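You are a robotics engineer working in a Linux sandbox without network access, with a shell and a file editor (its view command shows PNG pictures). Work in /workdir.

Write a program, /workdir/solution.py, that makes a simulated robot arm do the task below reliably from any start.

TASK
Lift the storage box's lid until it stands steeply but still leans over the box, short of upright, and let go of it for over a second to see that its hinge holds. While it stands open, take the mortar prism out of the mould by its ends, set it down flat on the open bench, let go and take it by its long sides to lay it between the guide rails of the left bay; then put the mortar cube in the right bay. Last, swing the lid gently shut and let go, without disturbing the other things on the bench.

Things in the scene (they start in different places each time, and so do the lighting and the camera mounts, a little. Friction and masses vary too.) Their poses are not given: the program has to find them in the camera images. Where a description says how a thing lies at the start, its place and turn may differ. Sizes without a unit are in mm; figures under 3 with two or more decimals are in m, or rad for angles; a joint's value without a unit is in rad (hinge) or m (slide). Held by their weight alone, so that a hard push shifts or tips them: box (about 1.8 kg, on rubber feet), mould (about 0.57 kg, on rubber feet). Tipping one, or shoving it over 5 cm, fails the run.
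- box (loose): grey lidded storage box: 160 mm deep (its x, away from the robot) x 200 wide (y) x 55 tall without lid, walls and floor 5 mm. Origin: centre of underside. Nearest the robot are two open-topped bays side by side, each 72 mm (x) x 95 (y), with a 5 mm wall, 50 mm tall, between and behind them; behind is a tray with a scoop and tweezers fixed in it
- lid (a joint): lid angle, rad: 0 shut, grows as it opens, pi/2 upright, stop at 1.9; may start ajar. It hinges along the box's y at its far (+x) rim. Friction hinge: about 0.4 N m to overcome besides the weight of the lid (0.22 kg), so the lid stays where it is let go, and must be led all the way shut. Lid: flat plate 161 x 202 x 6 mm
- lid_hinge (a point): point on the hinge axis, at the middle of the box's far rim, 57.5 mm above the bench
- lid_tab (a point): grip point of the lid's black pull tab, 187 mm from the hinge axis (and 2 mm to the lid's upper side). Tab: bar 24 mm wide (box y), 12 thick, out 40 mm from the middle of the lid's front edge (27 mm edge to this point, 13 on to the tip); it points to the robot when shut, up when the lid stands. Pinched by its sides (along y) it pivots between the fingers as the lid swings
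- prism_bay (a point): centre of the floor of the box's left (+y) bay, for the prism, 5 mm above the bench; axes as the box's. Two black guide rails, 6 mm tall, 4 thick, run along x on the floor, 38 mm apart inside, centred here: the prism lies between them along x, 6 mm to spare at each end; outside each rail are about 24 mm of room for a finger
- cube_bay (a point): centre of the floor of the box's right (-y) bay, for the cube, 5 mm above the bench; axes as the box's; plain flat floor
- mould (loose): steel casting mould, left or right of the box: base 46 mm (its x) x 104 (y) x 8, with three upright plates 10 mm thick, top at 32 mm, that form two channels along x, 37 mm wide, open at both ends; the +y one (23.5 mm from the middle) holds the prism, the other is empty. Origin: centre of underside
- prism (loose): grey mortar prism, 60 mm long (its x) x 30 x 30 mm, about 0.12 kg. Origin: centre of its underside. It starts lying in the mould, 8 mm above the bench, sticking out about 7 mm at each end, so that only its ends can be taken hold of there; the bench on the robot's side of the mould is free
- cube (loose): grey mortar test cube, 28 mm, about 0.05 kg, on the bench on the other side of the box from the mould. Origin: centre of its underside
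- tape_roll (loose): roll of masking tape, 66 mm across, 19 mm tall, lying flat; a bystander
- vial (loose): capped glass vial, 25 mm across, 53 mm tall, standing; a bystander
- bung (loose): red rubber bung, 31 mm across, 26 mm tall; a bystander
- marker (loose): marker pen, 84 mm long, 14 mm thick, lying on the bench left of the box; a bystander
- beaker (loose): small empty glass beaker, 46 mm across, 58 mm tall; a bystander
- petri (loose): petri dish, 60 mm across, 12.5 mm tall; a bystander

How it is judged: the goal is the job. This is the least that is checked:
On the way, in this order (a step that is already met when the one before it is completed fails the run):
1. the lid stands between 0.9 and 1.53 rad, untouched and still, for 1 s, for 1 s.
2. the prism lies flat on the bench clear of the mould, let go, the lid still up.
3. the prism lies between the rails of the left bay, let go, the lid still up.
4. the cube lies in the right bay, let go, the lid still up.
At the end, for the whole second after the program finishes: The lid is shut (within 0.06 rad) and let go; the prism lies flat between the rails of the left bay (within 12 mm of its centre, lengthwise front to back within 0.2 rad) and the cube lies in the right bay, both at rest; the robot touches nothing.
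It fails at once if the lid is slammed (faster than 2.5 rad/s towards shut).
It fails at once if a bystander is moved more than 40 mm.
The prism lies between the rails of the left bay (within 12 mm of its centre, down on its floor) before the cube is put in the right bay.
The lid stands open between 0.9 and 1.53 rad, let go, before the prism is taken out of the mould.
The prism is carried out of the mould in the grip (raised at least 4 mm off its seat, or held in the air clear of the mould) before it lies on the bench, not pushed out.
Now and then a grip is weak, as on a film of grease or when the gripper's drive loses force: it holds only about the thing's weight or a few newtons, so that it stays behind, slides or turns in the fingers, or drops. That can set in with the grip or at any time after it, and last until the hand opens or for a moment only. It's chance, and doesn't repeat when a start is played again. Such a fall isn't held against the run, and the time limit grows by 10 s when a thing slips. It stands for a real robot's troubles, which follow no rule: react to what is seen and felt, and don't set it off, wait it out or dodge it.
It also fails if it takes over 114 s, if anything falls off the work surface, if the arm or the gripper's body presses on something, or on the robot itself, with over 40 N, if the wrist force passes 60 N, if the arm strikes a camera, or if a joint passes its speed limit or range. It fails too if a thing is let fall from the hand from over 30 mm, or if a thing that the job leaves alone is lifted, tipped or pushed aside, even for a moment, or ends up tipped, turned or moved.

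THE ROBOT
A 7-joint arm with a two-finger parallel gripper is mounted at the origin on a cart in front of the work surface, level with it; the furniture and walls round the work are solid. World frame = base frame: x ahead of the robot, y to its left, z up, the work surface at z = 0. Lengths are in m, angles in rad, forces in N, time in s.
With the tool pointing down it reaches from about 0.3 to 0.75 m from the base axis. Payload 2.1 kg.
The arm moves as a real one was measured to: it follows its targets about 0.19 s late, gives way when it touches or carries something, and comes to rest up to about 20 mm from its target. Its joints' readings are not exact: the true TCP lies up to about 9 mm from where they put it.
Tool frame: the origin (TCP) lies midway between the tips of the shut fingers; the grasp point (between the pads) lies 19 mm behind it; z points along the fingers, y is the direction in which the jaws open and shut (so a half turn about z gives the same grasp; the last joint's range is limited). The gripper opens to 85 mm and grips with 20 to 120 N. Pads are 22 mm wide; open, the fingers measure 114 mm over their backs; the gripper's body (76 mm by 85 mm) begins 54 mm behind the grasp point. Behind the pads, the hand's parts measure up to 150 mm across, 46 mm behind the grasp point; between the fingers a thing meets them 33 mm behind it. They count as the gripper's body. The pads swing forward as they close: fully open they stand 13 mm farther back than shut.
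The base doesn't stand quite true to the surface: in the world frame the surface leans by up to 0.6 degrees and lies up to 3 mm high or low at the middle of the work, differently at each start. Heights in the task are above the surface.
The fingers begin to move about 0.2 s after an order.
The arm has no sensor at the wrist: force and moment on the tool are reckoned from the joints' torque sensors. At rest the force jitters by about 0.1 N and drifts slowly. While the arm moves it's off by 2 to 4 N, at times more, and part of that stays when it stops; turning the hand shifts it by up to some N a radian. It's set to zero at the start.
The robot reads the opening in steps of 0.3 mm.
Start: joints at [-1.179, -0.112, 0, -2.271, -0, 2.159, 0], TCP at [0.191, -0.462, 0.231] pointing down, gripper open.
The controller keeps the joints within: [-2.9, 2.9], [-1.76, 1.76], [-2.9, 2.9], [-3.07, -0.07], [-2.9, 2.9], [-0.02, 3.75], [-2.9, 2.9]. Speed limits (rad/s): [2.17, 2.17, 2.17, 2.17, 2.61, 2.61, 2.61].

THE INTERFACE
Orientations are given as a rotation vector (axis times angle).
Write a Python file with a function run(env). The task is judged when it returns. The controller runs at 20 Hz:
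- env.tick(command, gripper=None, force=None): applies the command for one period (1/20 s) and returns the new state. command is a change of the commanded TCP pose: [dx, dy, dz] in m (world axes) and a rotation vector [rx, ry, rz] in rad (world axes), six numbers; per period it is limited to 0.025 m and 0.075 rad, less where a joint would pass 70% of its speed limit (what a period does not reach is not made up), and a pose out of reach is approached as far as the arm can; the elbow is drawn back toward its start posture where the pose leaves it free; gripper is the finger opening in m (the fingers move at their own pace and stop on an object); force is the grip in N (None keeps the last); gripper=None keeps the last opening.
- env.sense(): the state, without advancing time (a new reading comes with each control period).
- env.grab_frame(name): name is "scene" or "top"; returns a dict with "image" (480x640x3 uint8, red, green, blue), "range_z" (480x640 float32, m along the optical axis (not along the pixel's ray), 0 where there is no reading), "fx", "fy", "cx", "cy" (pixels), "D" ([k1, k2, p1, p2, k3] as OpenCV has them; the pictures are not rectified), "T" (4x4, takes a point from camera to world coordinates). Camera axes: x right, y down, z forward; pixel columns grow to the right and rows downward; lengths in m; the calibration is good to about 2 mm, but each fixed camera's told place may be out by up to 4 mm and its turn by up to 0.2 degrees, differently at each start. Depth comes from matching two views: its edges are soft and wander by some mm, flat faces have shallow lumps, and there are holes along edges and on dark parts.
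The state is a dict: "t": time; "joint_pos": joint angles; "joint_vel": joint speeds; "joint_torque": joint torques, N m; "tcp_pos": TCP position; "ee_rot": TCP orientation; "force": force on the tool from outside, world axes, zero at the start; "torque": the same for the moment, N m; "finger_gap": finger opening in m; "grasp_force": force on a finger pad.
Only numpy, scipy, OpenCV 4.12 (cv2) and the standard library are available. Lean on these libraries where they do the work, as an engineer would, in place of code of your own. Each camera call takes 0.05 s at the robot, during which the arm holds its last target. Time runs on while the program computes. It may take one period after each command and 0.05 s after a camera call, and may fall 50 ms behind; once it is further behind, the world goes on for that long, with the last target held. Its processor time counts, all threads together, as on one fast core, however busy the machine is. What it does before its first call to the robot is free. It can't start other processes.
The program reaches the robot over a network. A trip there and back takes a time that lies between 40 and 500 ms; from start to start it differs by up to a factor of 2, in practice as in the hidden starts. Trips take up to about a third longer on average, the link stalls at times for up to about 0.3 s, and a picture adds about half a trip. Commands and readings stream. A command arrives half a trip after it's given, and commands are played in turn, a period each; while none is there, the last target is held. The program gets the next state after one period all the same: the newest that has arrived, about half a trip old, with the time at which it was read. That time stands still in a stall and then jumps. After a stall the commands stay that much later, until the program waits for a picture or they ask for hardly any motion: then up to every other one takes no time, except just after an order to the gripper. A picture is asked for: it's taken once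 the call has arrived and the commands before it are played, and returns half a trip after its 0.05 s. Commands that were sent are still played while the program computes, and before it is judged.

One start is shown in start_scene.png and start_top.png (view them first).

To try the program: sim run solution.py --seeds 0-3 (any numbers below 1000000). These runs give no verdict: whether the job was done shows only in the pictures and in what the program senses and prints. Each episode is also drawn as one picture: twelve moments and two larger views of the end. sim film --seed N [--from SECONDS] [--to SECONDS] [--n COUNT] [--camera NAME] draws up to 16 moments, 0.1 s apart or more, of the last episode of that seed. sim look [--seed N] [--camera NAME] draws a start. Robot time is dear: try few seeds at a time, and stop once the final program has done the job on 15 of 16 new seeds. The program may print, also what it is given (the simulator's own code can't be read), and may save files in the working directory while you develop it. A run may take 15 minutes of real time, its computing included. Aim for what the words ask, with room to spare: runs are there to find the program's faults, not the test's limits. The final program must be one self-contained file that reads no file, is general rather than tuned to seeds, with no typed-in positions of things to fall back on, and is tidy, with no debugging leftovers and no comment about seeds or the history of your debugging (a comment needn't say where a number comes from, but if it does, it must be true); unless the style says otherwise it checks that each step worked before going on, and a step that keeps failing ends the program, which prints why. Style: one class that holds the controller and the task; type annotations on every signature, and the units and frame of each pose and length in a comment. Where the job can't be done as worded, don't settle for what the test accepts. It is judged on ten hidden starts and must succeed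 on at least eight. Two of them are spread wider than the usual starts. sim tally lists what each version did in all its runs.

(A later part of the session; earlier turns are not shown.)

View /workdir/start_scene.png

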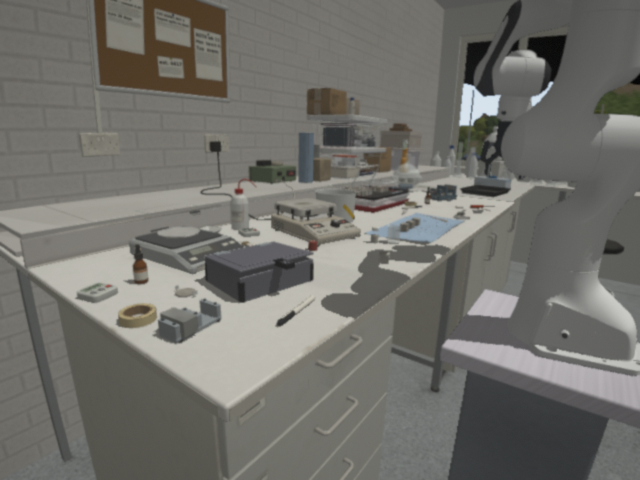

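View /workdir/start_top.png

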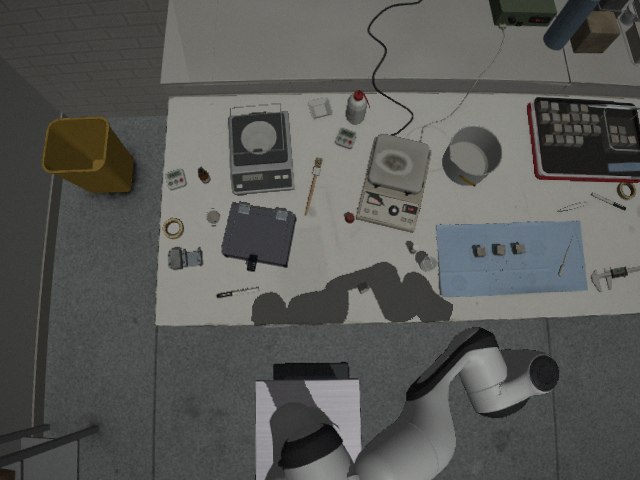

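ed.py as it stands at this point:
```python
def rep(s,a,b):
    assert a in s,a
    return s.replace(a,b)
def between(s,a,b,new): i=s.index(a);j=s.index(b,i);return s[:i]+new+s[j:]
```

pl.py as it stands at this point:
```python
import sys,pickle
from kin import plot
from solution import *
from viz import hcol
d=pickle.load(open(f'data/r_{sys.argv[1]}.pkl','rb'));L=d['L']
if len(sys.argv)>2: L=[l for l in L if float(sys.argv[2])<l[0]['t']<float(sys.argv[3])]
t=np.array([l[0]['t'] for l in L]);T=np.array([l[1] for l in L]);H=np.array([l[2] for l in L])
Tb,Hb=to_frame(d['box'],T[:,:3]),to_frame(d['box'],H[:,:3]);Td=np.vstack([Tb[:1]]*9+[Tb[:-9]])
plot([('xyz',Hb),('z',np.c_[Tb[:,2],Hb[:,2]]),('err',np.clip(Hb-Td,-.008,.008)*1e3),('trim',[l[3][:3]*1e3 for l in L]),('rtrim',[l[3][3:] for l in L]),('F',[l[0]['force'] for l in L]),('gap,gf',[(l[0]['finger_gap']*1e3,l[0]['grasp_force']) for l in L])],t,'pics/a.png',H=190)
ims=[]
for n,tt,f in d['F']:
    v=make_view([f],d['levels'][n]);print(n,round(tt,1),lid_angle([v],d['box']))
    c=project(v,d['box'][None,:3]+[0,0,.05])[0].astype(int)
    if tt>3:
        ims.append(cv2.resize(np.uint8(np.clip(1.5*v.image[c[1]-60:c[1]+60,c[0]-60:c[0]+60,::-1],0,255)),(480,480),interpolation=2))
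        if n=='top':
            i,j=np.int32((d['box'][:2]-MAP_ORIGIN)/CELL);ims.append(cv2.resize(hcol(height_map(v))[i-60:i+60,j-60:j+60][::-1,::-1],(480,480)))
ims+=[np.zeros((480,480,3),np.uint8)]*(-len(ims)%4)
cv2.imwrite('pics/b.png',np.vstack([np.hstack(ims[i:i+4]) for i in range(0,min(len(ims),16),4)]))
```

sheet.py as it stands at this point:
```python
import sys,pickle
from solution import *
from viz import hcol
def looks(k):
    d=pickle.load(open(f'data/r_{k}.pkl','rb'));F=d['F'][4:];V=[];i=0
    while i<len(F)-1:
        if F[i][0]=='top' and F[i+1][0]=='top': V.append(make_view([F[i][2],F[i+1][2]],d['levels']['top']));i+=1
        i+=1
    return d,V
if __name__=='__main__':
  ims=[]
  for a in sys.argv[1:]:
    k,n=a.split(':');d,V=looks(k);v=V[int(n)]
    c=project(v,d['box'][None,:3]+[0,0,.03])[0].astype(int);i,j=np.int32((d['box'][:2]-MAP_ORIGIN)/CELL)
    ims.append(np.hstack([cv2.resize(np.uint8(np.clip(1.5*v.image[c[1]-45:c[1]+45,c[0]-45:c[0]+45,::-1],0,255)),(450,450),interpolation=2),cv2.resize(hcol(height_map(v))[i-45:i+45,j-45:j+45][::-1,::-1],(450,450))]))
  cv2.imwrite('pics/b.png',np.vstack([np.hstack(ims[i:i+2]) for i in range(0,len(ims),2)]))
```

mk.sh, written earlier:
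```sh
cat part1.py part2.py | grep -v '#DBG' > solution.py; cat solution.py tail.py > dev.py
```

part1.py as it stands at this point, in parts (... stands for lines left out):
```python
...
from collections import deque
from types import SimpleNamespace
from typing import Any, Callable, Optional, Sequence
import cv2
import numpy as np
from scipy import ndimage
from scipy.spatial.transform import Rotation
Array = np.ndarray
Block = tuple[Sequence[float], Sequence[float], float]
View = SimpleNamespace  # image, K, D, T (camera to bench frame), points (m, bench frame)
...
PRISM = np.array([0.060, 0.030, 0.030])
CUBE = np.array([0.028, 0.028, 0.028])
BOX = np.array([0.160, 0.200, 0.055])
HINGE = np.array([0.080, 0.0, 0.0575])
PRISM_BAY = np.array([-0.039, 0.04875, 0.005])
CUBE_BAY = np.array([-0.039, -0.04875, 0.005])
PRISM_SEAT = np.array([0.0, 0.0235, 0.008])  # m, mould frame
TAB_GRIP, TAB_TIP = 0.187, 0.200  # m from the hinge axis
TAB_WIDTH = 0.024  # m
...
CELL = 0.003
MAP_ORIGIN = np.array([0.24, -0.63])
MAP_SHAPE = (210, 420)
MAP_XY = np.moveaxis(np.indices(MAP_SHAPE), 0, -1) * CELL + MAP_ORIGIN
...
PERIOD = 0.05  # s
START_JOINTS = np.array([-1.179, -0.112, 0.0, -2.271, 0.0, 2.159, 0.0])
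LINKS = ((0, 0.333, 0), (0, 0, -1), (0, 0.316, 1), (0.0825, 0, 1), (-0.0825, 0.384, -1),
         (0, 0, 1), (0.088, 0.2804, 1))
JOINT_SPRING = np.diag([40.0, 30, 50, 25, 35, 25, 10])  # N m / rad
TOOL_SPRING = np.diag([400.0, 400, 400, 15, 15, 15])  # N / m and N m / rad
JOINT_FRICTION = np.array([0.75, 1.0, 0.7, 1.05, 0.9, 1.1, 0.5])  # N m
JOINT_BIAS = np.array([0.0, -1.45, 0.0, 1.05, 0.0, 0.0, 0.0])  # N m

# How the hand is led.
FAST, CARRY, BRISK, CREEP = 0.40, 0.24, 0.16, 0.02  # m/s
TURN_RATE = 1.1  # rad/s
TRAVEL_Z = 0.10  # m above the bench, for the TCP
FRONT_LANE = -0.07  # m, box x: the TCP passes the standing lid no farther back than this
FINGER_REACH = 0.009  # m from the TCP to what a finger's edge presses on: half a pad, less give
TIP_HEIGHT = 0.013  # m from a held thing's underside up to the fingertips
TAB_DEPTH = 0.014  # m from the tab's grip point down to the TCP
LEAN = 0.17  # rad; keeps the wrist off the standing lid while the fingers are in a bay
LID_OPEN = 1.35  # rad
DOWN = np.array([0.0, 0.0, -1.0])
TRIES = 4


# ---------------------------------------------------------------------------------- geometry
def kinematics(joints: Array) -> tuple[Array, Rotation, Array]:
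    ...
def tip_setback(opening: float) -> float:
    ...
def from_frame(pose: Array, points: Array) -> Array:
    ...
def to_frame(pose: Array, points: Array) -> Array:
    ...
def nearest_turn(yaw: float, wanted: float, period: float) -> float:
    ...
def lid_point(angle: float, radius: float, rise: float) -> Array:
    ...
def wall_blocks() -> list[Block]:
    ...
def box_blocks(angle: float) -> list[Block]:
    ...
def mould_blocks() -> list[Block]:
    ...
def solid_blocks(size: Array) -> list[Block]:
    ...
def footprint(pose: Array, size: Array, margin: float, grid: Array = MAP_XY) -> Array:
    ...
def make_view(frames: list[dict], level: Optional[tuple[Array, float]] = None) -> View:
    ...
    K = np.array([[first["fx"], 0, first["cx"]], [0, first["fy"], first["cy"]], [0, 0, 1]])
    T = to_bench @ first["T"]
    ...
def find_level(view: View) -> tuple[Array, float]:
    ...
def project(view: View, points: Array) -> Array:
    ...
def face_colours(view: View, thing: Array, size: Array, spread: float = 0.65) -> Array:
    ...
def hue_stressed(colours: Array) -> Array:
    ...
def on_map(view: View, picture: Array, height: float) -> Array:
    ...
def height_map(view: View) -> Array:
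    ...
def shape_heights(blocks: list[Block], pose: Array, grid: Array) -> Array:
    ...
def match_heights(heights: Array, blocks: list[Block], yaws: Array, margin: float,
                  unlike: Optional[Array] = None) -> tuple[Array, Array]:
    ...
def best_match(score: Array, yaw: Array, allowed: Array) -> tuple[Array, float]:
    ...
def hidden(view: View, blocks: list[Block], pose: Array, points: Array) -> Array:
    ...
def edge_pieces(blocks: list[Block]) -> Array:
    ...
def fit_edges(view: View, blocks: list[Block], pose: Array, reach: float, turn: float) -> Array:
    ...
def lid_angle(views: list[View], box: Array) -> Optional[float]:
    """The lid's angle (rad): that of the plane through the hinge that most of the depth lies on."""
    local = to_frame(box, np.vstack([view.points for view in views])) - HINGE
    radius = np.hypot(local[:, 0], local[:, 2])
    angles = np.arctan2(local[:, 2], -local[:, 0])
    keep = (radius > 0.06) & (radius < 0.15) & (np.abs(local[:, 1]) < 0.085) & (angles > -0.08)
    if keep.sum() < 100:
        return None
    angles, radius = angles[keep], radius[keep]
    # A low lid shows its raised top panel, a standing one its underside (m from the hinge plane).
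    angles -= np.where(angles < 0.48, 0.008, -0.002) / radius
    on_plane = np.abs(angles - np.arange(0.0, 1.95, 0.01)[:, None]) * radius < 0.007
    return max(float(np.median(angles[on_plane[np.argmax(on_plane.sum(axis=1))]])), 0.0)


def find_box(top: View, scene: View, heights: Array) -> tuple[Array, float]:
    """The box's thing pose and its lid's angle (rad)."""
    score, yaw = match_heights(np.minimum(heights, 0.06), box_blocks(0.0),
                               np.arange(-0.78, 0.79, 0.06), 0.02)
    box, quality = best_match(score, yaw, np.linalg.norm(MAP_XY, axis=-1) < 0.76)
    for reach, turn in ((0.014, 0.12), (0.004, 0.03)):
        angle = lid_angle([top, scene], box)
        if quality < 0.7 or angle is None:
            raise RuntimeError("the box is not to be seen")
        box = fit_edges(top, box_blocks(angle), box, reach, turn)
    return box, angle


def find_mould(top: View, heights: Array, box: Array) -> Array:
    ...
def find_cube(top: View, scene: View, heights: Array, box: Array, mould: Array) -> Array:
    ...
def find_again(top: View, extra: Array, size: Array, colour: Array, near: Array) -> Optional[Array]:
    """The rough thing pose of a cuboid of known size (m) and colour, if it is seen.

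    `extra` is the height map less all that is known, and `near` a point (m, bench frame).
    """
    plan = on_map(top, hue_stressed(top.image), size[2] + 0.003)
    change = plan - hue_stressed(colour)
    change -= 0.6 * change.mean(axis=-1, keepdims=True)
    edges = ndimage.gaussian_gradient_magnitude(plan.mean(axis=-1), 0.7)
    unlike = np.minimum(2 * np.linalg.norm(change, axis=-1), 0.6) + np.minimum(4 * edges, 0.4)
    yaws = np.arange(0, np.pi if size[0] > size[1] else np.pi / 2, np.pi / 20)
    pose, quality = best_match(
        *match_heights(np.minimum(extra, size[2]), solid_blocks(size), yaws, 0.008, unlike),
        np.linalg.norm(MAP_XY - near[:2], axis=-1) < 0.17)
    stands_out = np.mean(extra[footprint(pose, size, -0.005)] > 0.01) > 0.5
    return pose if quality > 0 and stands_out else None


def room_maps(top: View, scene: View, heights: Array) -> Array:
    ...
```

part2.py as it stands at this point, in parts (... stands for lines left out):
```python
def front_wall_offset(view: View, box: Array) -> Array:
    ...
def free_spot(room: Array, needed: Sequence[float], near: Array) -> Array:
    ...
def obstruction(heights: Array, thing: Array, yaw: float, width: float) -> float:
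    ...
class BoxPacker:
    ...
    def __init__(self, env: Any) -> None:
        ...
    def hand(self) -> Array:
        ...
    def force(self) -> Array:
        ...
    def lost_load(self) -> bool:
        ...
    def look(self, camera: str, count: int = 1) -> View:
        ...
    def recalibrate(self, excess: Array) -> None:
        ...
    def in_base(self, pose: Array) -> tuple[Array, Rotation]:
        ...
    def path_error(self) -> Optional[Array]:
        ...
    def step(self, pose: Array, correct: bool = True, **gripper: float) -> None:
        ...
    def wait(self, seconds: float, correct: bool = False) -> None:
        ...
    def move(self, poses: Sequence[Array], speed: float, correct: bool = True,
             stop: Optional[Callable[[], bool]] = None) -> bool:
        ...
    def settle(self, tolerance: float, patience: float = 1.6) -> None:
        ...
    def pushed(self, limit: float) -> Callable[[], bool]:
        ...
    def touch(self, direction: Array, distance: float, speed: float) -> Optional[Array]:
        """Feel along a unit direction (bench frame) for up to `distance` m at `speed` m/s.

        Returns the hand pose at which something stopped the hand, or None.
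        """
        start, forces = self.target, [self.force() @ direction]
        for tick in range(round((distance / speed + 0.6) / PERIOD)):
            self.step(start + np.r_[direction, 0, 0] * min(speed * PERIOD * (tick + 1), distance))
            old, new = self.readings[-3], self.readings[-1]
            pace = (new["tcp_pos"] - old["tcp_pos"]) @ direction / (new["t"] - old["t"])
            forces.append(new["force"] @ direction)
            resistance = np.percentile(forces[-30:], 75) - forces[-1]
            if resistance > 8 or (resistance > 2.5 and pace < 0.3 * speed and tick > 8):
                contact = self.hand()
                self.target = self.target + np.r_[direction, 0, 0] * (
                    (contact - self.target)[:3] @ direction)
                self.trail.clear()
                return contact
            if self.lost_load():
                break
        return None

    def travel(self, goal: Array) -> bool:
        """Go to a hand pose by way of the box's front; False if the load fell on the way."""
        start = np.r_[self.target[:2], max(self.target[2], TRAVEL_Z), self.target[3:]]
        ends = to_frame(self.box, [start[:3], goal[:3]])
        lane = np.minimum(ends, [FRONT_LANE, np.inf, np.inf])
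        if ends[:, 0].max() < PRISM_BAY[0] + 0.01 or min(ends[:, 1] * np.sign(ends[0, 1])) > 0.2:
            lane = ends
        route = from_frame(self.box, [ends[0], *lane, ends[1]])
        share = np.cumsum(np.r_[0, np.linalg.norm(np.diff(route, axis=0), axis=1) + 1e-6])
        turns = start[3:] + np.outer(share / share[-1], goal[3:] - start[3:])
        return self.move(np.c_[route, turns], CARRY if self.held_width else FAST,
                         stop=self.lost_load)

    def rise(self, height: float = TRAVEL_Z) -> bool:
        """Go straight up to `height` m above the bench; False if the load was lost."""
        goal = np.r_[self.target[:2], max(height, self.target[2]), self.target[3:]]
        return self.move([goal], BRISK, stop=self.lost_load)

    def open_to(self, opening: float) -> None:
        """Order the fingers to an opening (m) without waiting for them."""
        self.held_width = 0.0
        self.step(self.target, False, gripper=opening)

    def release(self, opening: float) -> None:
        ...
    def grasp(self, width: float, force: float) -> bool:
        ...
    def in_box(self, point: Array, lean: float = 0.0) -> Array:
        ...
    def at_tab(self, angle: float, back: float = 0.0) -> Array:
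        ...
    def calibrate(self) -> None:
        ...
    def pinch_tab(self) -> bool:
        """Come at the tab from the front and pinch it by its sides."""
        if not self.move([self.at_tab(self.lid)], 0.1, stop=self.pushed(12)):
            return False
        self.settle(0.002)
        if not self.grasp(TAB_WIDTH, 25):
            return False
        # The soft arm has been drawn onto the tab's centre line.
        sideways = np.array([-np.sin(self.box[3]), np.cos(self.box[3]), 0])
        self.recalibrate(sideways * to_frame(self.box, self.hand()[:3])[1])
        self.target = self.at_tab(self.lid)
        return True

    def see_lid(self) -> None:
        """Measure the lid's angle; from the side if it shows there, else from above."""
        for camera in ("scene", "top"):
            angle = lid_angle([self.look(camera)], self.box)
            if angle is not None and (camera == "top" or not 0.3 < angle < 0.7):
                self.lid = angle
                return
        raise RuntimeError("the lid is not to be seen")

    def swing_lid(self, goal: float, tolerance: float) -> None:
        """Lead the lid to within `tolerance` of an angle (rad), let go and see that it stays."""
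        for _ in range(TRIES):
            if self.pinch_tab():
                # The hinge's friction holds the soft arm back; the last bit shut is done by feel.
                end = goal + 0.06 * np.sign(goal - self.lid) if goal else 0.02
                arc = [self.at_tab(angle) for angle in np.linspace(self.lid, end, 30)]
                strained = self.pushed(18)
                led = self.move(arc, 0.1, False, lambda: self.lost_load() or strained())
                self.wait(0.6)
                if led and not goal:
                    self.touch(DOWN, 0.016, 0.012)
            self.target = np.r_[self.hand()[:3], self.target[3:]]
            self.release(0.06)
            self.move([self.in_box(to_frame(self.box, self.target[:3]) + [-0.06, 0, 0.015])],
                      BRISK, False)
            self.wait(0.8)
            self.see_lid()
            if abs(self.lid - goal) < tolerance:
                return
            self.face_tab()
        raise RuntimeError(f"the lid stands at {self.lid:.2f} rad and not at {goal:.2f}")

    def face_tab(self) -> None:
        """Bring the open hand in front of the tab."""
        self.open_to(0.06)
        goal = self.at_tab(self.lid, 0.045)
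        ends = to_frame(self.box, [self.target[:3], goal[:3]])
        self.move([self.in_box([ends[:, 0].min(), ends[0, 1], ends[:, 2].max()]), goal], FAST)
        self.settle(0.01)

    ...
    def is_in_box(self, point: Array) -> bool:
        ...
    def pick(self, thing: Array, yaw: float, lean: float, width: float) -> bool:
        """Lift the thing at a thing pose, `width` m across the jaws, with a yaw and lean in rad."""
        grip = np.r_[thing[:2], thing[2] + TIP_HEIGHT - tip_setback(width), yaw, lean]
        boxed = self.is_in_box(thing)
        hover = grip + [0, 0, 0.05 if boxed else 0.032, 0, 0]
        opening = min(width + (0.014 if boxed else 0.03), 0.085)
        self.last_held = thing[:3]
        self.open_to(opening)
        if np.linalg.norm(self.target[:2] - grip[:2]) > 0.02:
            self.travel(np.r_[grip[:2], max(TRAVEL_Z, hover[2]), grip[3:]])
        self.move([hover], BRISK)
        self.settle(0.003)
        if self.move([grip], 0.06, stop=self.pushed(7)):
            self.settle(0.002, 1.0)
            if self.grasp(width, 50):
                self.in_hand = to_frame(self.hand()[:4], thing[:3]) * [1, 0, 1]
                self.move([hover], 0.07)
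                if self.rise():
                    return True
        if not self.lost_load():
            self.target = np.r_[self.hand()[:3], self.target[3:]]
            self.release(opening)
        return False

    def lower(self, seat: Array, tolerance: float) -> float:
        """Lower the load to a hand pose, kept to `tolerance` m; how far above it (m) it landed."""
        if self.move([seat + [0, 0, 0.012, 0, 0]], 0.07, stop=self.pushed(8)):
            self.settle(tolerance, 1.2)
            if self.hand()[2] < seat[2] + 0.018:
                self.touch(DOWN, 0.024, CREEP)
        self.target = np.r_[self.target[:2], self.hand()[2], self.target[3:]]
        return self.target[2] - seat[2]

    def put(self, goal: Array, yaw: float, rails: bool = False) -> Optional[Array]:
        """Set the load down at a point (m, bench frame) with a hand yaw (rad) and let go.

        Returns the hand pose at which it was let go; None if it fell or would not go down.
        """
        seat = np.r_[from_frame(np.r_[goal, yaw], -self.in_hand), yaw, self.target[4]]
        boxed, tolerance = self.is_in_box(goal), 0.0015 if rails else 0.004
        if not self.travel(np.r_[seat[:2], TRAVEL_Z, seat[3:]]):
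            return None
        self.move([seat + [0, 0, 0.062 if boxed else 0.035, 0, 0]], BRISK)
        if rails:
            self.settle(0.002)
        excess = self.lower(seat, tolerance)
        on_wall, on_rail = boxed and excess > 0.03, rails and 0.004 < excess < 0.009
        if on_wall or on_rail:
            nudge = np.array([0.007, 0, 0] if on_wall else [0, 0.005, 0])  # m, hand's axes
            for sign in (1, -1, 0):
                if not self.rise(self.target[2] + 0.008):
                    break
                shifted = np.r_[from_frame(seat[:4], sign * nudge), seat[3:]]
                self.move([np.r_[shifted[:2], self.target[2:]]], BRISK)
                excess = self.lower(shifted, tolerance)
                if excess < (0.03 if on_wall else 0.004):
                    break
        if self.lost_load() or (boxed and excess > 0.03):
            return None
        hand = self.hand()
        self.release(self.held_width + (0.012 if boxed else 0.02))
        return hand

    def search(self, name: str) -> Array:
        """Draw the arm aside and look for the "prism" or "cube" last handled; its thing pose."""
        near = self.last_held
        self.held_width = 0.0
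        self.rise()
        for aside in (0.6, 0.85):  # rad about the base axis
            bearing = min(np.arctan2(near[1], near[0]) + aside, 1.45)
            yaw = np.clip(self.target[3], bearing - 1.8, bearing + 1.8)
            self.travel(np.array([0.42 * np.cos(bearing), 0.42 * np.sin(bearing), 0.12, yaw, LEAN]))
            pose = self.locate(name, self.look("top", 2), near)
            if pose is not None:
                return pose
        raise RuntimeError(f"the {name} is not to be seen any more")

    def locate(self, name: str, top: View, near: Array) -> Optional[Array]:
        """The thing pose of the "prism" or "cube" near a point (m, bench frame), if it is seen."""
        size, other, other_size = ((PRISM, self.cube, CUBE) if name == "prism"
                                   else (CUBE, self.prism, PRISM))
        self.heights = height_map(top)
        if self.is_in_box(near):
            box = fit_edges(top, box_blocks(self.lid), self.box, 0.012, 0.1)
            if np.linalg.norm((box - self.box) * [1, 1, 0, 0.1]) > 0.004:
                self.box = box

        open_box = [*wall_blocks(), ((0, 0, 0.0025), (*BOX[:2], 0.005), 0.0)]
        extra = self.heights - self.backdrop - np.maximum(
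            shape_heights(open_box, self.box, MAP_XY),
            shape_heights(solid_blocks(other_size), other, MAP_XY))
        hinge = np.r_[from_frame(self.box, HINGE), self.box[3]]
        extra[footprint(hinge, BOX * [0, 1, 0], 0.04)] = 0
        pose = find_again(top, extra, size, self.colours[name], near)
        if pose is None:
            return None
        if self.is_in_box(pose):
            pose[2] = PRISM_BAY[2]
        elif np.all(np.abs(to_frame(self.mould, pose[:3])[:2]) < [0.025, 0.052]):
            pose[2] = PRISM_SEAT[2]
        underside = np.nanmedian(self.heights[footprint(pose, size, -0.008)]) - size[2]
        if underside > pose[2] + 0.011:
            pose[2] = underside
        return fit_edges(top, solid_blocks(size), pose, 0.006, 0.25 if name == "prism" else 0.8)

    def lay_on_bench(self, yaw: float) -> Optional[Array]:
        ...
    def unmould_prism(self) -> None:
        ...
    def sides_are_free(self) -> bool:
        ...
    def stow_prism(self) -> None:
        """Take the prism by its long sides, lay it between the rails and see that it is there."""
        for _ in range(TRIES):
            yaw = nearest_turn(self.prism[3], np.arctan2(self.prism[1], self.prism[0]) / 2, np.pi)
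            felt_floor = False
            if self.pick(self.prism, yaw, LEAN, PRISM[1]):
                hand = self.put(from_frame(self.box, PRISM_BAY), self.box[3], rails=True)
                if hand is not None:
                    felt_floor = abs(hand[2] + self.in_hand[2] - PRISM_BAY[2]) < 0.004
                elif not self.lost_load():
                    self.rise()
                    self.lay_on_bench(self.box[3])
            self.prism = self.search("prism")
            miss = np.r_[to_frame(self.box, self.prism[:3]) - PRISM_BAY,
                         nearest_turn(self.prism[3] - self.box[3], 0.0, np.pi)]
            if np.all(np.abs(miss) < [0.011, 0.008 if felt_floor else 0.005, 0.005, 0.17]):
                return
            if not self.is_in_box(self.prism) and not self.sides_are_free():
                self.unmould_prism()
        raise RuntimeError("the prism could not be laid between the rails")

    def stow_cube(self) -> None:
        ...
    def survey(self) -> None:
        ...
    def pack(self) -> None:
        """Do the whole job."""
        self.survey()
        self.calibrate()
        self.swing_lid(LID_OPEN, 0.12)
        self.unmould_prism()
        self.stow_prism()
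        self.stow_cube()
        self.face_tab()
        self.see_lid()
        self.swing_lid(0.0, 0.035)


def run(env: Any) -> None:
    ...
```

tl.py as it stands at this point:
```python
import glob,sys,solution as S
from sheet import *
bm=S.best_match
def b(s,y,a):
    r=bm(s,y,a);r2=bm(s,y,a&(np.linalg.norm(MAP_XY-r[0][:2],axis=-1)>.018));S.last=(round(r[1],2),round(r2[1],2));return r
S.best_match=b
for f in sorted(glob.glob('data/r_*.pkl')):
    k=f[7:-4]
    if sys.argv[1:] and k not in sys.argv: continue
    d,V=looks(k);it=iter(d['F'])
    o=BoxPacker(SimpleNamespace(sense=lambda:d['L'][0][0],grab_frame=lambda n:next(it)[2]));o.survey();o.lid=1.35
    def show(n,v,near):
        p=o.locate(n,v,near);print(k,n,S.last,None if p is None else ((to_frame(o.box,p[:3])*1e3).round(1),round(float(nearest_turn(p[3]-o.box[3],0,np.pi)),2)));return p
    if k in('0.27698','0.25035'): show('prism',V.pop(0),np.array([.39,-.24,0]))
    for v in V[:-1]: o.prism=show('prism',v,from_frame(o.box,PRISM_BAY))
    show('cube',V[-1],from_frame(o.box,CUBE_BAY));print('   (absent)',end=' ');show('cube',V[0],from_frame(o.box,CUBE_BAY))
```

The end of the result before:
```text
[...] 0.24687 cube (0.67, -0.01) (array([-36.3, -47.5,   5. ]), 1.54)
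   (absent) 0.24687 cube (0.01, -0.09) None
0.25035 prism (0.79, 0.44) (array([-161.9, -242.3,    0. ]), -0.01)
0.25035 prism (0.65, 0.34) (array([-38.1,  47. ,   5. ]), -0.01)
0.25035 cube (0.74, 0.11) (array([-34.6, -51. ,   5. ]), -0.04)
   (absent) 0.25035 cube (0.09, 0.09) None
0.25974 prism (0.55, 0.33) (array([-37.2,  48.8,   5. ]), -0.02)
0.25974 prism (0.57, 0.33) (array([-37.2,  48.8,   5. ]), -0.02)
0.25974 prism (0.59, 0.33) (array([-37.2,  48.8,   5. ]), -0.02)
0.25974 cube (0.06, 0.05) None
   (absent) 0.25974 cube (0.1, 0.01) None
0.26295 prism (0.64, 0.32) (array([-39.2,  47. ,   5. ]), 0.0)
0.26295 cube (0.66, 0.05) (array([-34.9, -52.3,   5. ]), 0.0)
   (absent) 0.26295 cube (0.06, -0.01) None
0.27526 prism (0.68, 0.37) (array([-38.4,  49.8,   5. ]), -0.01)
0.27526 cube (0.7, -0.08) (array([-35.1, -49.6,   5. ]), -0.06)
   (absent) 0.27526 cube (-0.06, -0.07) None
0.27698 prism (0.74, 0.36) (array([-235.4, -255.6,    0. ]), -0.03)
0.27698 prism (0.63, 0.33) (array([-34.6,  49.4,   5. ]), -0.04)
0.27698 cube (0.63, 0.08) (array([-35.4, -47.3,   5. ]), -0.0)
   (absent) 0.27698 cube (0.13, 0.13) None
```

```bash
cd /workdir; python - <<'E'
from ed import *
s=open('part1.py').read()
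s=rep(s,'quality > 0 and','quality > 0.12 and')
open('part1.py','w').write(s)
s=open('part2.py').read()
s=rep(s,'''                self.move([hover], 0.07)
                if self.rise():
                    return True
        if not self.lost_load():
            self.target = np.r_[self.hand()[:3], self.target[3:]]
            self.release(opening)
''','''                return self.move([grip + [0, 0, 0.027, 0, 0]], 0.07, stop=self.lost_load)
        self.target = np.r_[self.hand()[:3], self.target[3:]]
        self.release(opening)
''')
s=rep(s,'(0.014 if boxed','(0.018 if boxed')
s=between(s,'        if not self.travel(np.r_[seat[:2]','        if rails:','''        if np.linalg.norm((seat - self.target)[:4] * [1, 1, 0, 0.05]) < 0.018:
            self.move([np.r_[seat[:2], self.target[2], seat[3:]]], 0.07)
        elif self.rise() and self.travel(np.r_[seat[:2], TRAVEL_Z, seat[3:]]):
            self.move([seat + [0, 0, 0.062 if boxed else 0.035, 0, 0]], BRISK)
''')
s=rep(s,'''        if rails:
            self.settle(0.002)
''','''        if self.lost_load():
            return None
        if rails:
            self.settle(0.002)
''')
s=rep(s,'''        if self.move([seat + [0, 0, 0.012, 0, 0]], 0.07, stop=self.pushed(8)):
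''','''        landed = self.pushed(8)
        if self.move([seat + [0, 0, 0.012, 0, 0]], 0.07, stop=lambda: landed() or self.lost_load()):
''')
s=rep(s,'if np.all(np.abs(miss) < [0.011, 0.008 if felt_floor else 0.005, 0.005, 0.17]):','# From above, a prism tilted on a rail looks much like one that lies between them.\n            if felt_floor and np.all(np.abs(miss) < [0.012, 0.008, 0.02, 0.17]):')
open('part2.py','w').write(s)
E
sh mk.sh; cat > inj.py <<'E'

_st={'n':0,'done':set()}
def INJECT(rec,k):
    o=rec.o
    if o is None: return k
    if _st['n']>0:
        _st['n']-=1
        return dict(gripper=0.0) if _st['n']==0 else k
    key='%.5f'%rec.F[0][2]['T'][0,3];b=to_frame(o.box,o.target[:3]);w=round(o.held_width*1e3)
    T={'0.25999':{'ends':w==60 and np.linalg.norm(o.target[:2]-o.prism[:2])>.05,'cube':w==28 and abs(b[1])<.2},
       '0.24455':{'lid':w==24 and b[2]>.15,'bay':w==30 and np.linalg.norm(b[:2]-PRISM_BAY[:2])<.008},
       '0.26307':{'cube':w==28 and b[1]<.055,'shut':w==24 and o.lid>1 and b[2]<.18}}[key]
    for n,c in T.items():
        if c and n not in _st['done']:
            _st['done'].add(n);_st['n']=9 if w==24 else 4;print('      INJECT',n,o.readings[-1]['t']);return dict(gripper=o.held_width+.006)
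    return k
E
cat dev.py inj.py > drop.py; sim run drop.py --seeds 7-8;  sim run drop.py --seeds 10
```

```text
seed 7: ran (101.96 s, 2.79 s of it while the program computed)
  peaks (forces smoothed over 0.04 s; joint_speed as a share of its limit): {'wrist_N': 20.01, 'joint_speed': 0.65}
  printed:
          match 0.96      match 0.91  0.0 survey  box [0.5324 0.0507 0.     0.123 ] lid 0.182 mould [ 0.5183  0.3454  0.     -0.13  ] cube [ 0.4161 -0.2943  0.      0.    ]
      7.6 recalibrate  [0.  0.  4.5]
     12.0 recalibrate  [1.8 0.2 0. ]
     15.6 grasp True gap 23.3 F 29 err [ 1.  -1.1 -1.1  2.5  0.3]
     15.6 recalibrate  [ 0.1 -1.2 -0. ]
     21.0 see_lid  1.313
     27.4 grasp True gap 59.0 F 55 err [ 0.5 -0.4 -0.   0.8 -0.2]
          INJECT ends 29.15
          match 0.68 32.2 search [0.4386 0.3292 0.     0.4142] in box [-58.9 287.9   0. ] 0.291 box [0.5324 0.0507 0.     0.123 ]
     39.1 grasp True gap 28.9 F 50 err [2.5 1.9 1.5 1.4 4.3]
     44.4 lower 0.002028572525461866 err [ 0.9 -1.7  0.   1.   1.5] inhand [ -3.1  -0.  -12.8]
     50.1 grasp True gap 28.9 F 50 err [ 0.6 -0.1  0.4  2.   0.6]
     58.7 lower 0.00012463269684337766 err [-0.2  0.4  0.  -5.7  4.1] inhand [ -0.6   0.  -11.8]
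          box refit [ 1.2  1.6  0.  -5. ]
          match 0.68 61.3 search [0.4918 0.0954 0.005  0.0946] in box [-34.8  49.3   5. ] -0.028 box [0.5324 0.0507 0.     0.123 ]
     68.3 grasp True gap 27.0 F 51 err [ 0.6 -2.5 -0.2 11.2  0.8]
          INJECT cube 70.4
          match 0.72 72.5 search [ 0.4158 -0.1106  0.      0.2   ] in box [-135.5 -145.8    0. ] 0.077 box [0.5324 0.0507 0.     0.123 ]
     78.3 grasp True gap 27.0 F 51 err [ 2.6 -0.   0.4 -5.7  4.1]
     83.6 lower 0.0004039963337194724 err [ 0.2 -0.9  0.  -2.9  1.3] inhand [ -2.5   0.  -12. ]
          box refit [ 1.2  1.6  0.  -5. ]
          match 0.66 86.1 search [ 0.5054 -0.003   0.005   0.12  ] in box [-33.4 -50.    5. ] -0.003 box [0.5324 0.0507 0.     0.123 ]
     89.1 see_lid  1.31
     92.9 grasp True gap 23.3 F 30 err [ 1.1 -3.   0.9 -0.9  1.1]
     92.9 recalibrate  [ 0.4 -3.1 -0. ]
     99.9 see_lid  0.002
    log 0.25999
seed 8: ran (21.37 s, 1.06 s of it while the program computed)
  peaks (forces smoothed over 0.04 s; joint_speed as a share of its limit): {'wrist_N': 16.13, 'joint_speed': 0.42}
  printed:
          match 0.96      match 0.95  0.0 survey  box [ 0.5249 -0.0331  0.      0.1875] lid 0.074 mould [ 0.4388 -0.2689  0.     -0.255 ] cube [ 0.579   0.2916  0.     -0.7069]
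      7.0 recalibrate  [0.  0.  2.5]
     10.7 recalibrate  [3.3 0.6 0. ]
     14.1 grasp True gap 23.3 F 28 err [ 0.3 -1.  -1.4  1.9  1.6]
     14.1 recalibrate  [ 0.2 -1.1 -0. ]
          INJECT lid 15.2
    Stopped: the lid is not to be seen
    log 0.24455
seed 7 drawn, picture: /workdir/pics/film_22_7.png
seed 8 drawn, picture: /workdir/pics/film_22_8.png
2 run
seed 10: ran (85.07 s, 3.57 s of it while the program computed)
  peaks (forces smoothed over 0.04 s; joint_speed as a share of its limit): {'wrist_N': 20.07, 'joint_speed': 0.65}
  printed:
          match 0.93      match 0.90  0.0 survey  box [0.5859 0.0121 0.     0.033 ] lid 0.231 mould [ 0.5085 -0.2319  0.     -0.16  ] cube [0.588  0.2268 0.     0.1963]
      7.3 recalibrate  [0.  0.  4.8]
     11.5 recalibrate  [2.6 0.1 0. ]
     14.9 grasp True gap 23.3 F 29 err [-0.8 -3.1 -1.1  1.6 -4.8]
     14.9 recalibrate  [ 0.1 -3.1 -0. ]
     20.2 see_lid  1.379
     26.3 grasp True gap 59.0 F 54 err [1.  0.  0.7 1.  0.2]
     32.0 lower -0.0009657462567255505 err [ 0.2 -0.7  0.   1.1  2.4] inhand [ 0.2 -0.  -7.3]
     38.2 grasp True gap 28.9 F 51 err [ 1.  -0.   1.4  2.9 -0.6]
     45.9 lower -6.833215997477382e-05 err [ 0.5 -0.6  0.   0.3  2.7] inhand [ -1.    0.  -12.8]
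          box refit [ -0.4  -0.8   0.  -10. ]
          match 0.64 48.4 search [0.547  0.0578 0.005  0.0071] in box [-37.3  46.9   5. ] -0.026 box [0.5859 0.0121 0.     0.033 ]
     54.6 grasp True gap 27.0 F 51 err [ 1.5  0.9  1.2 -0.3  1.3]
          INJECT cube 57.1
          box refit [ -0.8  -0.8   0.  -10. ]
          match 0.20 60.0 search [ 0.6002 -0.0282  0.005   1.5737] in box [ 13.  -40.8   5. ] 1.541 box [0.5859 0.0121 0.     0.033 ]
          box refit [ 0.   0.4  0.  -5. ]
          match 0.26 68.9 search [ 0.6002 -0.0284  0.005   1.5883] in box [ 13. -41.   5.] 1.555 box [0.5859 0.0121 0.     0.033 ]
          box refit [ 0.  -0.4  0.  -5. ]
          match 0.23 75.7 search [ 0.6002 -0.0282  0.005   1.5737] in box [ 13.  -40.8   5. ] 1.541 box [0.5859 0.0121 0.     0.033 ]
          box refit [-0.4  6.   0.   0. ]
          match 0.24 82.3 search [ 0.6004 -0.0284  0.005   1.5883] in box [ 13.4 -47.    5. ] 1.555 box [0.5855 0.0181 0.     0.033 ]
    Stopped: the cube could not be put in the right bay
    log 0.26307
seed 10 drawn, picture: /workdir/pics/film_23_10.png
1 run
```

```bash
cd /workdir; python pl.py 0.24455; cp pics/b.png pics/c.png; python sheet.py 0.26307:0 0.26307:1 0.26307:2 0.26307:4
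```

View /workdir/pics/c.png

View /workdir/pics/b.png

```text
top 0.2 0.06688684108928028
top 0.5 0.06275608415325284
top 0.8 0.07306430302397074
scene 1.1 0.08281033284252741
scene 19.7 None
top 20.0 None
```

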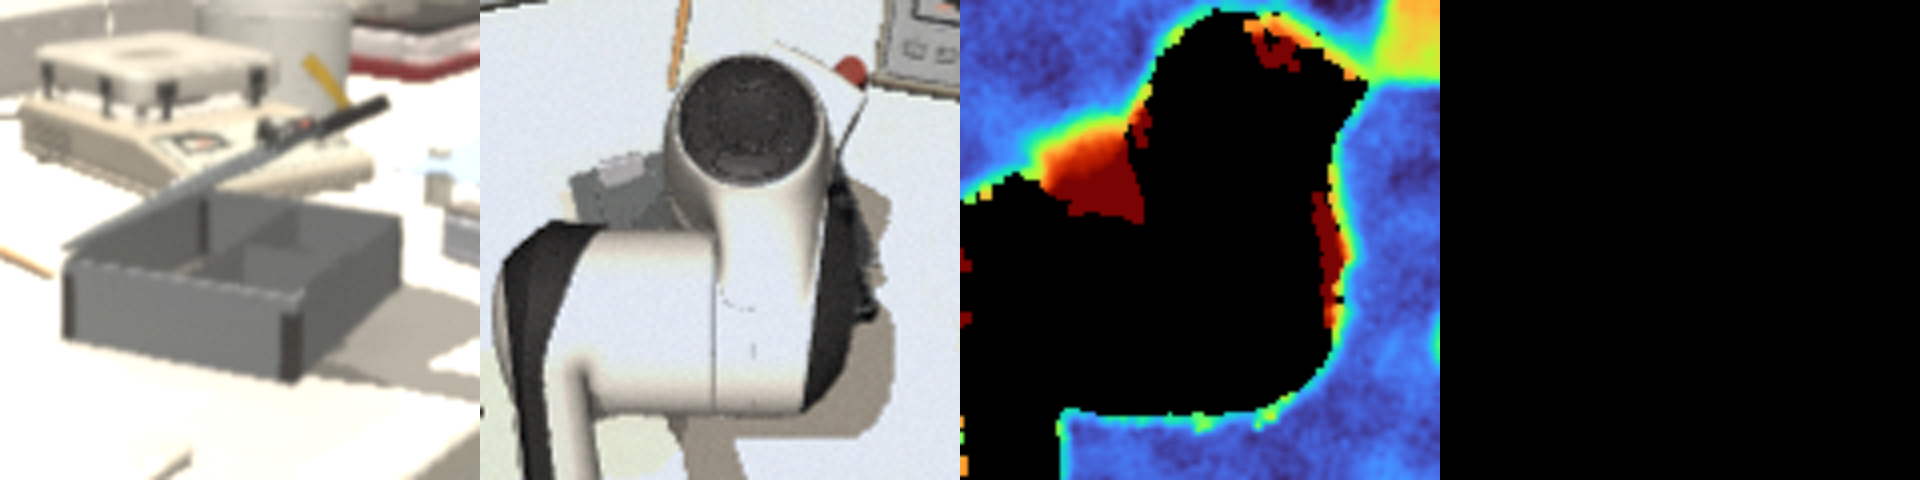

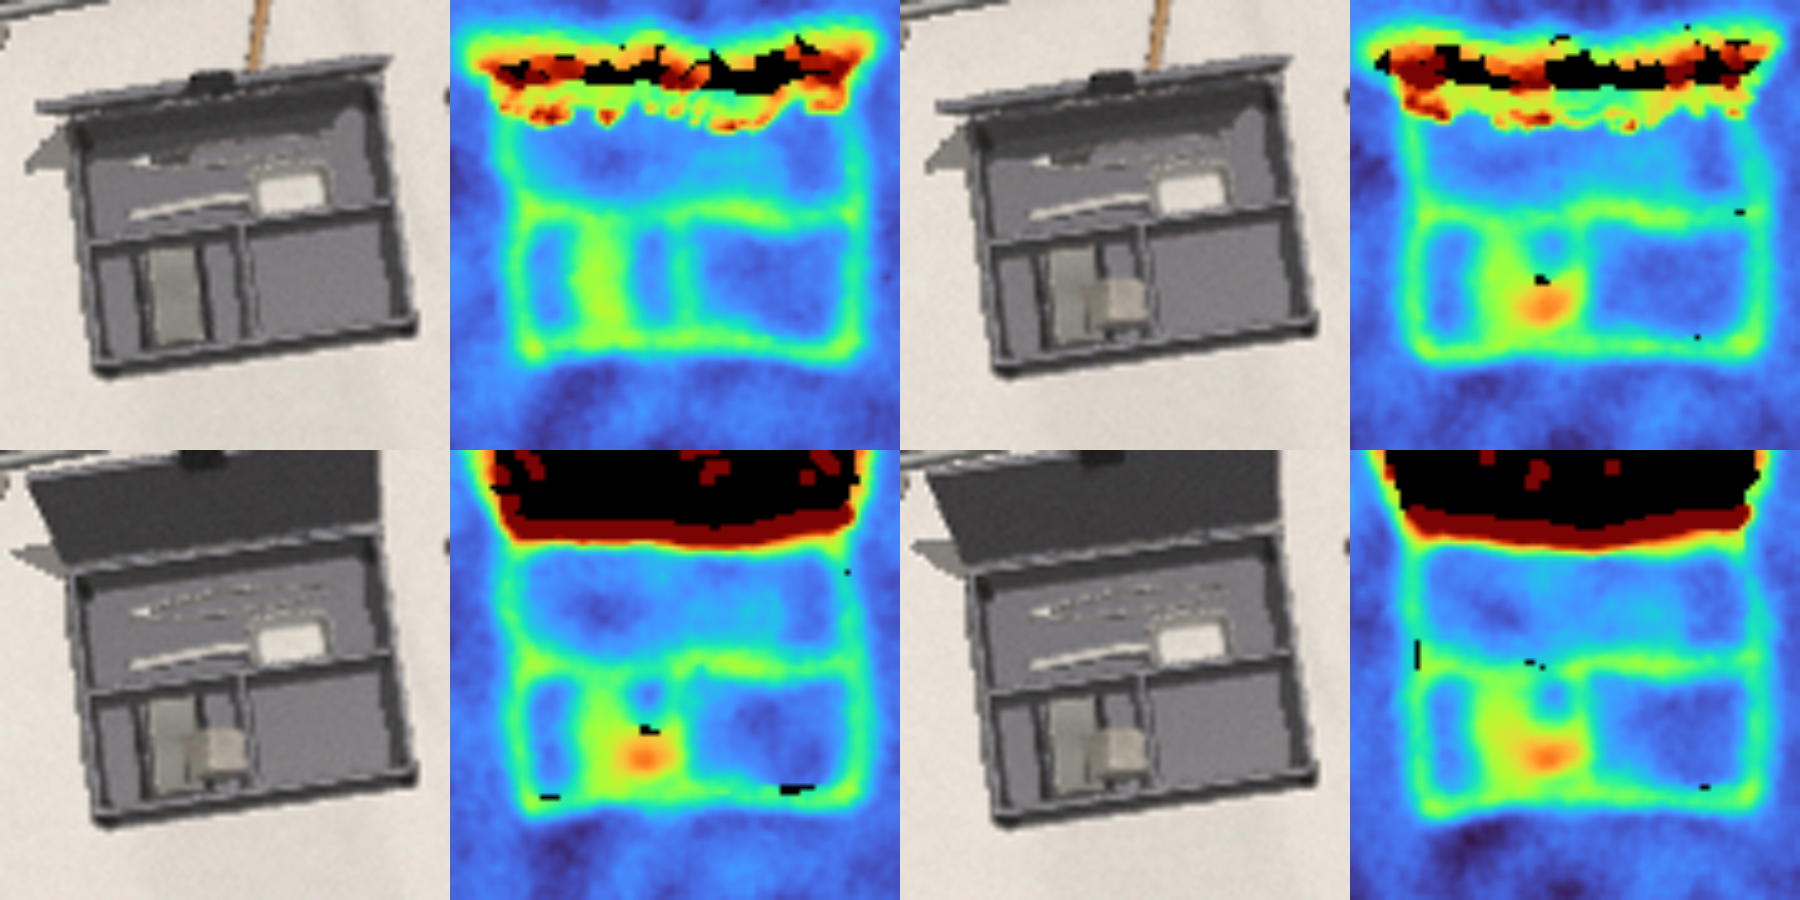

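```bash
cd /workdir; python - <<'E'
from ed import *
s=open('part1.py').read()
s=between(s,'    local = to_frame(box, np.vstack([view.points','def find_box','''    samples = []
    for view in views:
        eye, local = to_frame(box, view.T[:3, 3]) - HINGE, to_frame(box, view.points) - HINGE
        edge_on = np.arctan2(eye[2], -eye[0])
        angles, radius = np.arctan2(local[:, 2], -local[:, 0]), np.hypot(local[:, 0], local[:, 2])
        keep = ((radius > 0.06) & (radius < 0.15) & (np.abs(local[:, 1]) < 0.085)
                & (angles > -0.04) & (np.abs(angles - edge_on) > 0.12))
        # The camera sees the lid's raised top panel or its underside (m from the hinge's plane).
        face = np.where(angles < edge_on, 0.008, -0.002)
        samples.append(np.c_[angles - face / radius, radius][keep])
    angles, radius = np.vstack(samples).T
    on_plane = np.abs(angles - np.arange(0.0, 1.95, 0.01)[:, None]) * radius < 0.007
    on_lid = on_plane[np.argmax(on_plane.sum(axis=1))]
    print(on_lid.sum(),end=' ')  #DBG
    return max(float(np.median(angles[on_lid])), 0.0) if on_lid.sum() > 150 else None


''')
s=rep(s,'FINGER_REACH =','BYPASS_LANE = -0.11  # m, box x: a load is carried past the other bay along this line\nFINGER_REACH =')
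open('part1.py','w').write(s)
s=open('part2.py').read()
s=between(s,'        for camera in ("scene", "top"):','    def swing_lid','''        angle = lid_angle([self.look("scene")], self.box)
        if angle is None:
            self.stand_aside(self.box[:3], 0.75)
            angle = lid_angle([self.look("top", 2)], self.box)
        if angle is None:
            raise RuntimeError("the lid is not to be seen")
        self.lid = angle

''')
s=between(s,'            bearing = min(np.arctan2','            pose = self.locate','            self.stand_aside(near, aside)\n')
s=rep(s,'    def open_to(','''    def stand_aside(self, point: Array, aside: float) -> None:
        """Clear the top camera's view of a point (m, bench frame): go `aside` rad to its left."""
        bearing = min(np.arctan2(point[1], point[0]) + aside, 1.45)
        yaw = np.clip(self.target[3], bearing - 1.8, bearing + 1.8)
        self.travel(np.array([0.42 * np.cos(bearing), 0.42 * np.sin(bearing),
                              max(self.target[2], 0.12), yaw, self.target[4]]))

    def open_to(''')
s=between(s,'        lane = np.minimum(ends','        route =','''        lane = np.clip(ends, [-np.inf, -0.22, 0], [FRONT_LANE, 0.22, np.inf])
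        if self.held_width and ends[0, 1] * ends[1, 1] < 0 and not self.is_in_box(start):
            lane[:, 0] = np.minimum(lane[:, 0], BYPASS_LANE)
        elif ends[:, 0].max() < PRISM_BAY[0] + 0.01 or min(ends[:, 1] * np.sign(ends[0, 1])) > 0.2:
            lane = ends
''')
s=between(s,'        hinge = np.r_[from_frame','        pose = find_again','''        # The lid leaves no room for the hand over the tray, so nothing is looked for there.
        hinge = np.r_[from_frame(self.box, HINGE), self.box[3]]
        extra[footprint(hinge, BOX, 0.0)] = 0
''')
s=rep(s,'''        self.see_lid()
        self.swing_lid(0.0, 0.035)''','''        self.see_lid()
        if np.linalg.norm((self.at_tab(self.lid, 0.045) - self.target)[:3]) > 0.015:
            self.face_tab()
        self.swing_lid(0.0, 0.035)''')
s=s.replace('self.at_tab(self.lid, 0.045)','self.at_tab(self.lid, TAB_STANDOFF)')
open('part2.py','w').write(s)
s=open('part1.py').read()
s=rep(s,'LEAN = 0.17','TAB_STANDOFF = 0.045  # m in front of the tab, from where the hand comes at it\nLEAN = 0.17')
open('part1.py','w').write(s)
E
sh mk.sh; python - <<'E'
import part1,glob,solution as S
from sheet import *
for f in sorted(glob.glob('data/r_*.pkl')):
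    d=pickle.load(open(f,'rb'))
    print([part1.lid_angle([make_view([x],d['levels'][n])],d['box']) for n,t,x in d['F'] if n=='scene'])
bm=S.best_match
def b(*a): r=bm(*a);print(round(r[1],2),end=' ');return r
S.best_match=b
d,V=looks('0.26307');it=iter(d['F'])
o=BoxPacker(SimpleNamespace(sense=lambda:d['L'][0][0],grab_frame=lambda n:next(it)[2]));o.survey();o.lid=1.35
o.prism=o.locate('prism',V[0],from_frame(o.box,PRISM_BAY))
for v in V[:3]:
    p=o.locate('cube',v,from_frame(o.box,CUBE_BAY));print(p is not None and (to_frame(o.box,p[:3]),p[3],[obstruction(o.heights,p,p[3]+a,.028) for a in (0,1.57)]))
E
cat dev.py inj.py | sed 's/w==28 and b\[1\]<.055/w==30 and b[0]>-.085 and abs(b[1])<.06/' > drop.py; sim run drop.py --seeds 8;  sim run drop.py --seeds 10
```

```text
472 1522 1554 707 [0.12370613946084713, 1.3557522933301716, 1.4271946812699339, 0.0]
607 0 [0.08281033284252741, None]
350 1631 1639 761 [0.15112922691176095, 1.3238392392842464, 1.3301697697851445, 0.0]
397 1143 1110 653 [0.15931214736493193, 1.320441481376693, 1.3179482412565262, 0.0]
655 1253 [0.045496909210507266, 1.3605185377758358]
479 1262 1247 755 [0.18008235226507843, 1.3128044829894385, 1.3095131414965138, 0.0021488217099552218]
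364 1726 925 937 930 941 [0.19600046029682866, 1.2709298902854076, 0.009955872806662797, 0.012526597482368201, 0.014235518847750088, 0.010285821749236833]
50 1205 [None, 1.3816140763100633]
638 1359 1322 734 [0.08534870627286095, 1.3779166550295217, 1.3730260813705049, 0.006676432172281137]
597 1176 1170 771 [0.09217965303483615, 1.3227458943983228, 1.3208392180625173, 0.0]
0.93 0.9 0.64 0.37 (array([ 0.11248179, -0.10712907,  0.        ]), np.float64(1.773716694115407), [np.float64(0.009532725706696511), np.float64(0.0351024906039238)])
0.39 (array([ 0.11168219, -0.10710387,  0.        ]), np.float64(1.733716694115407), [np.float64(0.018333144754171374), np.float64(0.041295491427183154)])
0.21 (array([-0.04965815,  0.01163641,  0.02433051]), np.float64(1.6224777960769379), [0.0, np.float64(0.00098930984735489)])
seed 8: stopped at 124.01 s: out of time (124.01 s, 3.22 s of it while the program computed)
  peaks (forces smoothed over 0.04 s; joint_speed as a share of its limit): {'wrist_N': 37.23, 'joint_speed': 0.67}
  printed:
          match 0.96      match 0.95  0.0 survey  box [ 0.5251 -0.0331  0.      0.189 ] lid 0.070 mould [ 0.4388 -0.2689  0.     -0.255 ] cube [ 0.579   0.2916  0.     -0.7069]
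      6.9 recalibrate  [0.  0.  2.5]
     10.7 recalibrate  [3.1 0.6 0. ]
     14.1 grasp True gap 23.3 F 28 err [ 0.2 -0.9 -1.4  2.1  1.5]
     14.1 recalibrate  [ 0.2 -0.9 -0. ]
          INJECT lid 15.15
     20.8 see_lid  0.503
     26.4 grasp True gap 23.3 F 28 err [ 0.8 -0.4 -0.3 -1.6 -1.3]
     26.4 recalibrate  [ 0.1 -0.6 -0. ]
     31.1 see_lid  1.358
     37.4 grasp True gap 59.0 F 56 err [ 1.3  0.   1.2 -2.2  0.1]
     42.6 lower -0.0010619086798363177 err [ 0.2 -1.   0.  -0.3  2.5] inhand [ 0.3 -0.  -7.7]
     49.1 grasp True gap 28.9 F 51 err [2.9 0.5 1.5 0.4 5.3]
          INJECT bay 51.6917
     54.0 lower 0.061506838820650805 err [-3.1 -0.6  0.  -8.6 -5.6] inhand [ -2.9   0.  -12.9]
          box refit [-0.8  1.6  0.   0. ]
          match 0.45 55.5 search [ 0.4884 -0.023   0.005   0.1571] in box [-34.1  16.8   5. ] -0.032 box [ 0.5251 -0.0331  0.      0.189 ]
     61.2 grasp True gap 34.6 F 49 err [1.8 1.3 0.7 6.5 1.9]
     66.1 lower 0.013307908743090277 err [-13.   -2.6   0.   -3.2 -25.8] inhand [ -2.   -0.  -12.1]
          box refit [-12.   -0.4   0.  -30. ]
          match 0.59 68.4 search [0.4668 0.004  0.005  0.1571] in box [-39.8  44.3   5. ] -0.002 box [ 0.5131 -0.0335  0.      0.159 ]
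     74.4 grasp True gap 34.3 F 49 err [1.7 0.5 4.5 3.9 4.3]
     79.4 lower 0.0008642632303906689 err [-4.2 -0.5  0.  -1.6 -5.1] inhand [ -1.8  -0.  -15.9]
          box refit [-12.4   8.8   0.  -15. ]
          match 0.65 81.6 search [0.4622 0.008  0.005  0.1571] in box [-33.4  37.8   5. ] 0.013 box [ 0.5007 -0.0247  0.      0.144 ]
     88.1 grasp True gap 34.3 F 51 err [1.2 0.3 1.4 2.  0.2]
     93.1 lower 0.0017409580572111463 err [-4.9  0.6  0.  -6.6 -8.4] inhand [ -1.2  -0.  -12.7]
          box refit [-12.    2.4   0.  -25. ]
          match 0.63 95.5 search [0.4498 0.0148 0.005  0.1196] in box [-34.2  41.4   5. ] 0.001 box [ 0.4887 -0.0223  0.      0.119 ]
    102.2 grasp True gap 27.0 F 52 err [2.1 1.2 3.  0.4 4. ]
          match 0.72105.0 search [0.5788 0.2914 0.     0.8625] in box [126.7 300.7   0. ] 0.743 box [ 0.4887 -0.0223  0.      0.119 ]
    110.7 grasp True gap 27.0 F 51 err [0.9 0.4 0.9 1.1 2.8]
    117.7 lower 0.03853031870890169 err [-2.6 -0.1  0.   1.5  5.8] inhand [ -0.9   0.  -12.5]
    118.5 lower 0.04061733319554882 err [-8.2 -0.7  0.  12.1 -9.9] inhand [ -0.9   0.  -12.5]
    120.0 lower 0.03956978561708823 err [ 6.4 -1.3  0.  -9.6 11.4] inhand [ -0.9   0.  -12.5]
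    120.8 lower 0.04031424974562676 err [-4.8 -0.7  0.   7.  10.1] inhand [ -0.9   0.  -12.5]
    log 0.24455
seed 8 drawn, picture: /workdir/pics/film_24_8.png
1 run
seed 10: ran (99.65 s, 2.74 s of it while the program computed)
  peaks (forces smoothed over 0.04 s; joint_speed as a share of its limit): {'wrist_N': 21.88, 'joint_speed': 0.65}
  printed:
          match 0.93      match 0.90  0.0 survey  box [0.586  0.0117 0.     0.0315] lid 0.226 mould [ 0.5085 -0.2319  0.     -0.16  ] cube [0.588  0.2268 0.     0.1963]
      7.4 recalibrate  [0.  0.  4.8]
     11.6 recalibrate  [2.7 0.1 0. ]
     15.0 grasp True gap 23.6 F 29 err [-0.7 -2.5 -1.   0.  -4.4]
     15.0 recalibrate  [ 0.1 -2.5 -0. ]
     20.3 see_lid  1.383
     26.5 grasp True gap 59.0 F 54 err [ 0.9  0.2  0.6  0.8 -0. ]
     32.1 lower -0.0008300200470912058 err [ 0.3 -0.7  0.   0.9  1.8] inhand [ 0.3 -0.  -7.1]
     38.3 grasp True gap 28.9 F 51 err [1.8 0.2 1.5 3.  0.9]
          INJECT cube 41.05
     43.2 lower 0.06251171738496267 err [ -0.2  -0.9   0.  -10.2   2.9] inhand [ -1.8  -0.  -12.9]
          box refit [ -0.8  -0.4   0.  -10. ]
          match 0.79 44.8 search [ 0.395  -0.014   0.      0.9175] in box [-191.7  -19.7    0. ] 0.886 box [0.586  0.0117 0.     0.0315]
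     51.6 grasp True gap 28.9 F 51 err [ 2.1 -0.6  0.3 -3.7  0.7]
     59.8 lower -0.0003025807629933701 err [ 1.3 -0.2  0.   5.6  3.7] inhand [ -0.8   0.  -11.7]
          box refit [ -0.8  -0.4   0.  -10. ]
          match 0.68 62.4 search [ 0.5476  0.0582  0.005  -0.0125] in box [-36.9  47.7   5. ] -0.044 box [0.586  0.0117 0.     0.0315]
     68.2 grasp True gap 26.7 F 51 err [ 1.1 -0.   0.8  3.9  1.1]
     74.9 lower 8.618911309465557e-05 err [0.6 0.5 0.  2.6 2.3] inhand [ -1.    0.  -12.4]
          box refit [ -0.8  -0.4   0.  -10. ]
          match 0.62 77.4 search [ 0.5522 -0.0382  0.005   0.04  ] in box [-35.4 -48.8   5. ] 0.008 box [0.586  0.0117 0.     0.0315]
     80.4 see_lid  1.387
     83.3 grasp True gap 23.0 F 26 err [ 1.  -2.9 -0.6 -2.2 -1.8]
     83.3 recalibrate  [ 0.1 -2.9 -0. ]
          INJECT shut 84.5583
     88.6 see_lid  0.877
     92.4 grasp True gap 23.0 F 29 err [-0.3  0.7  0.1  6.  -1.3]
     92.4 recalibrate  [-0.   0.7  0. ]
     97.8 see_lid  0.0
    log 0.26307
seed 10 drawn, picture: /workdir/pics/film_25_10.png
1 run
```

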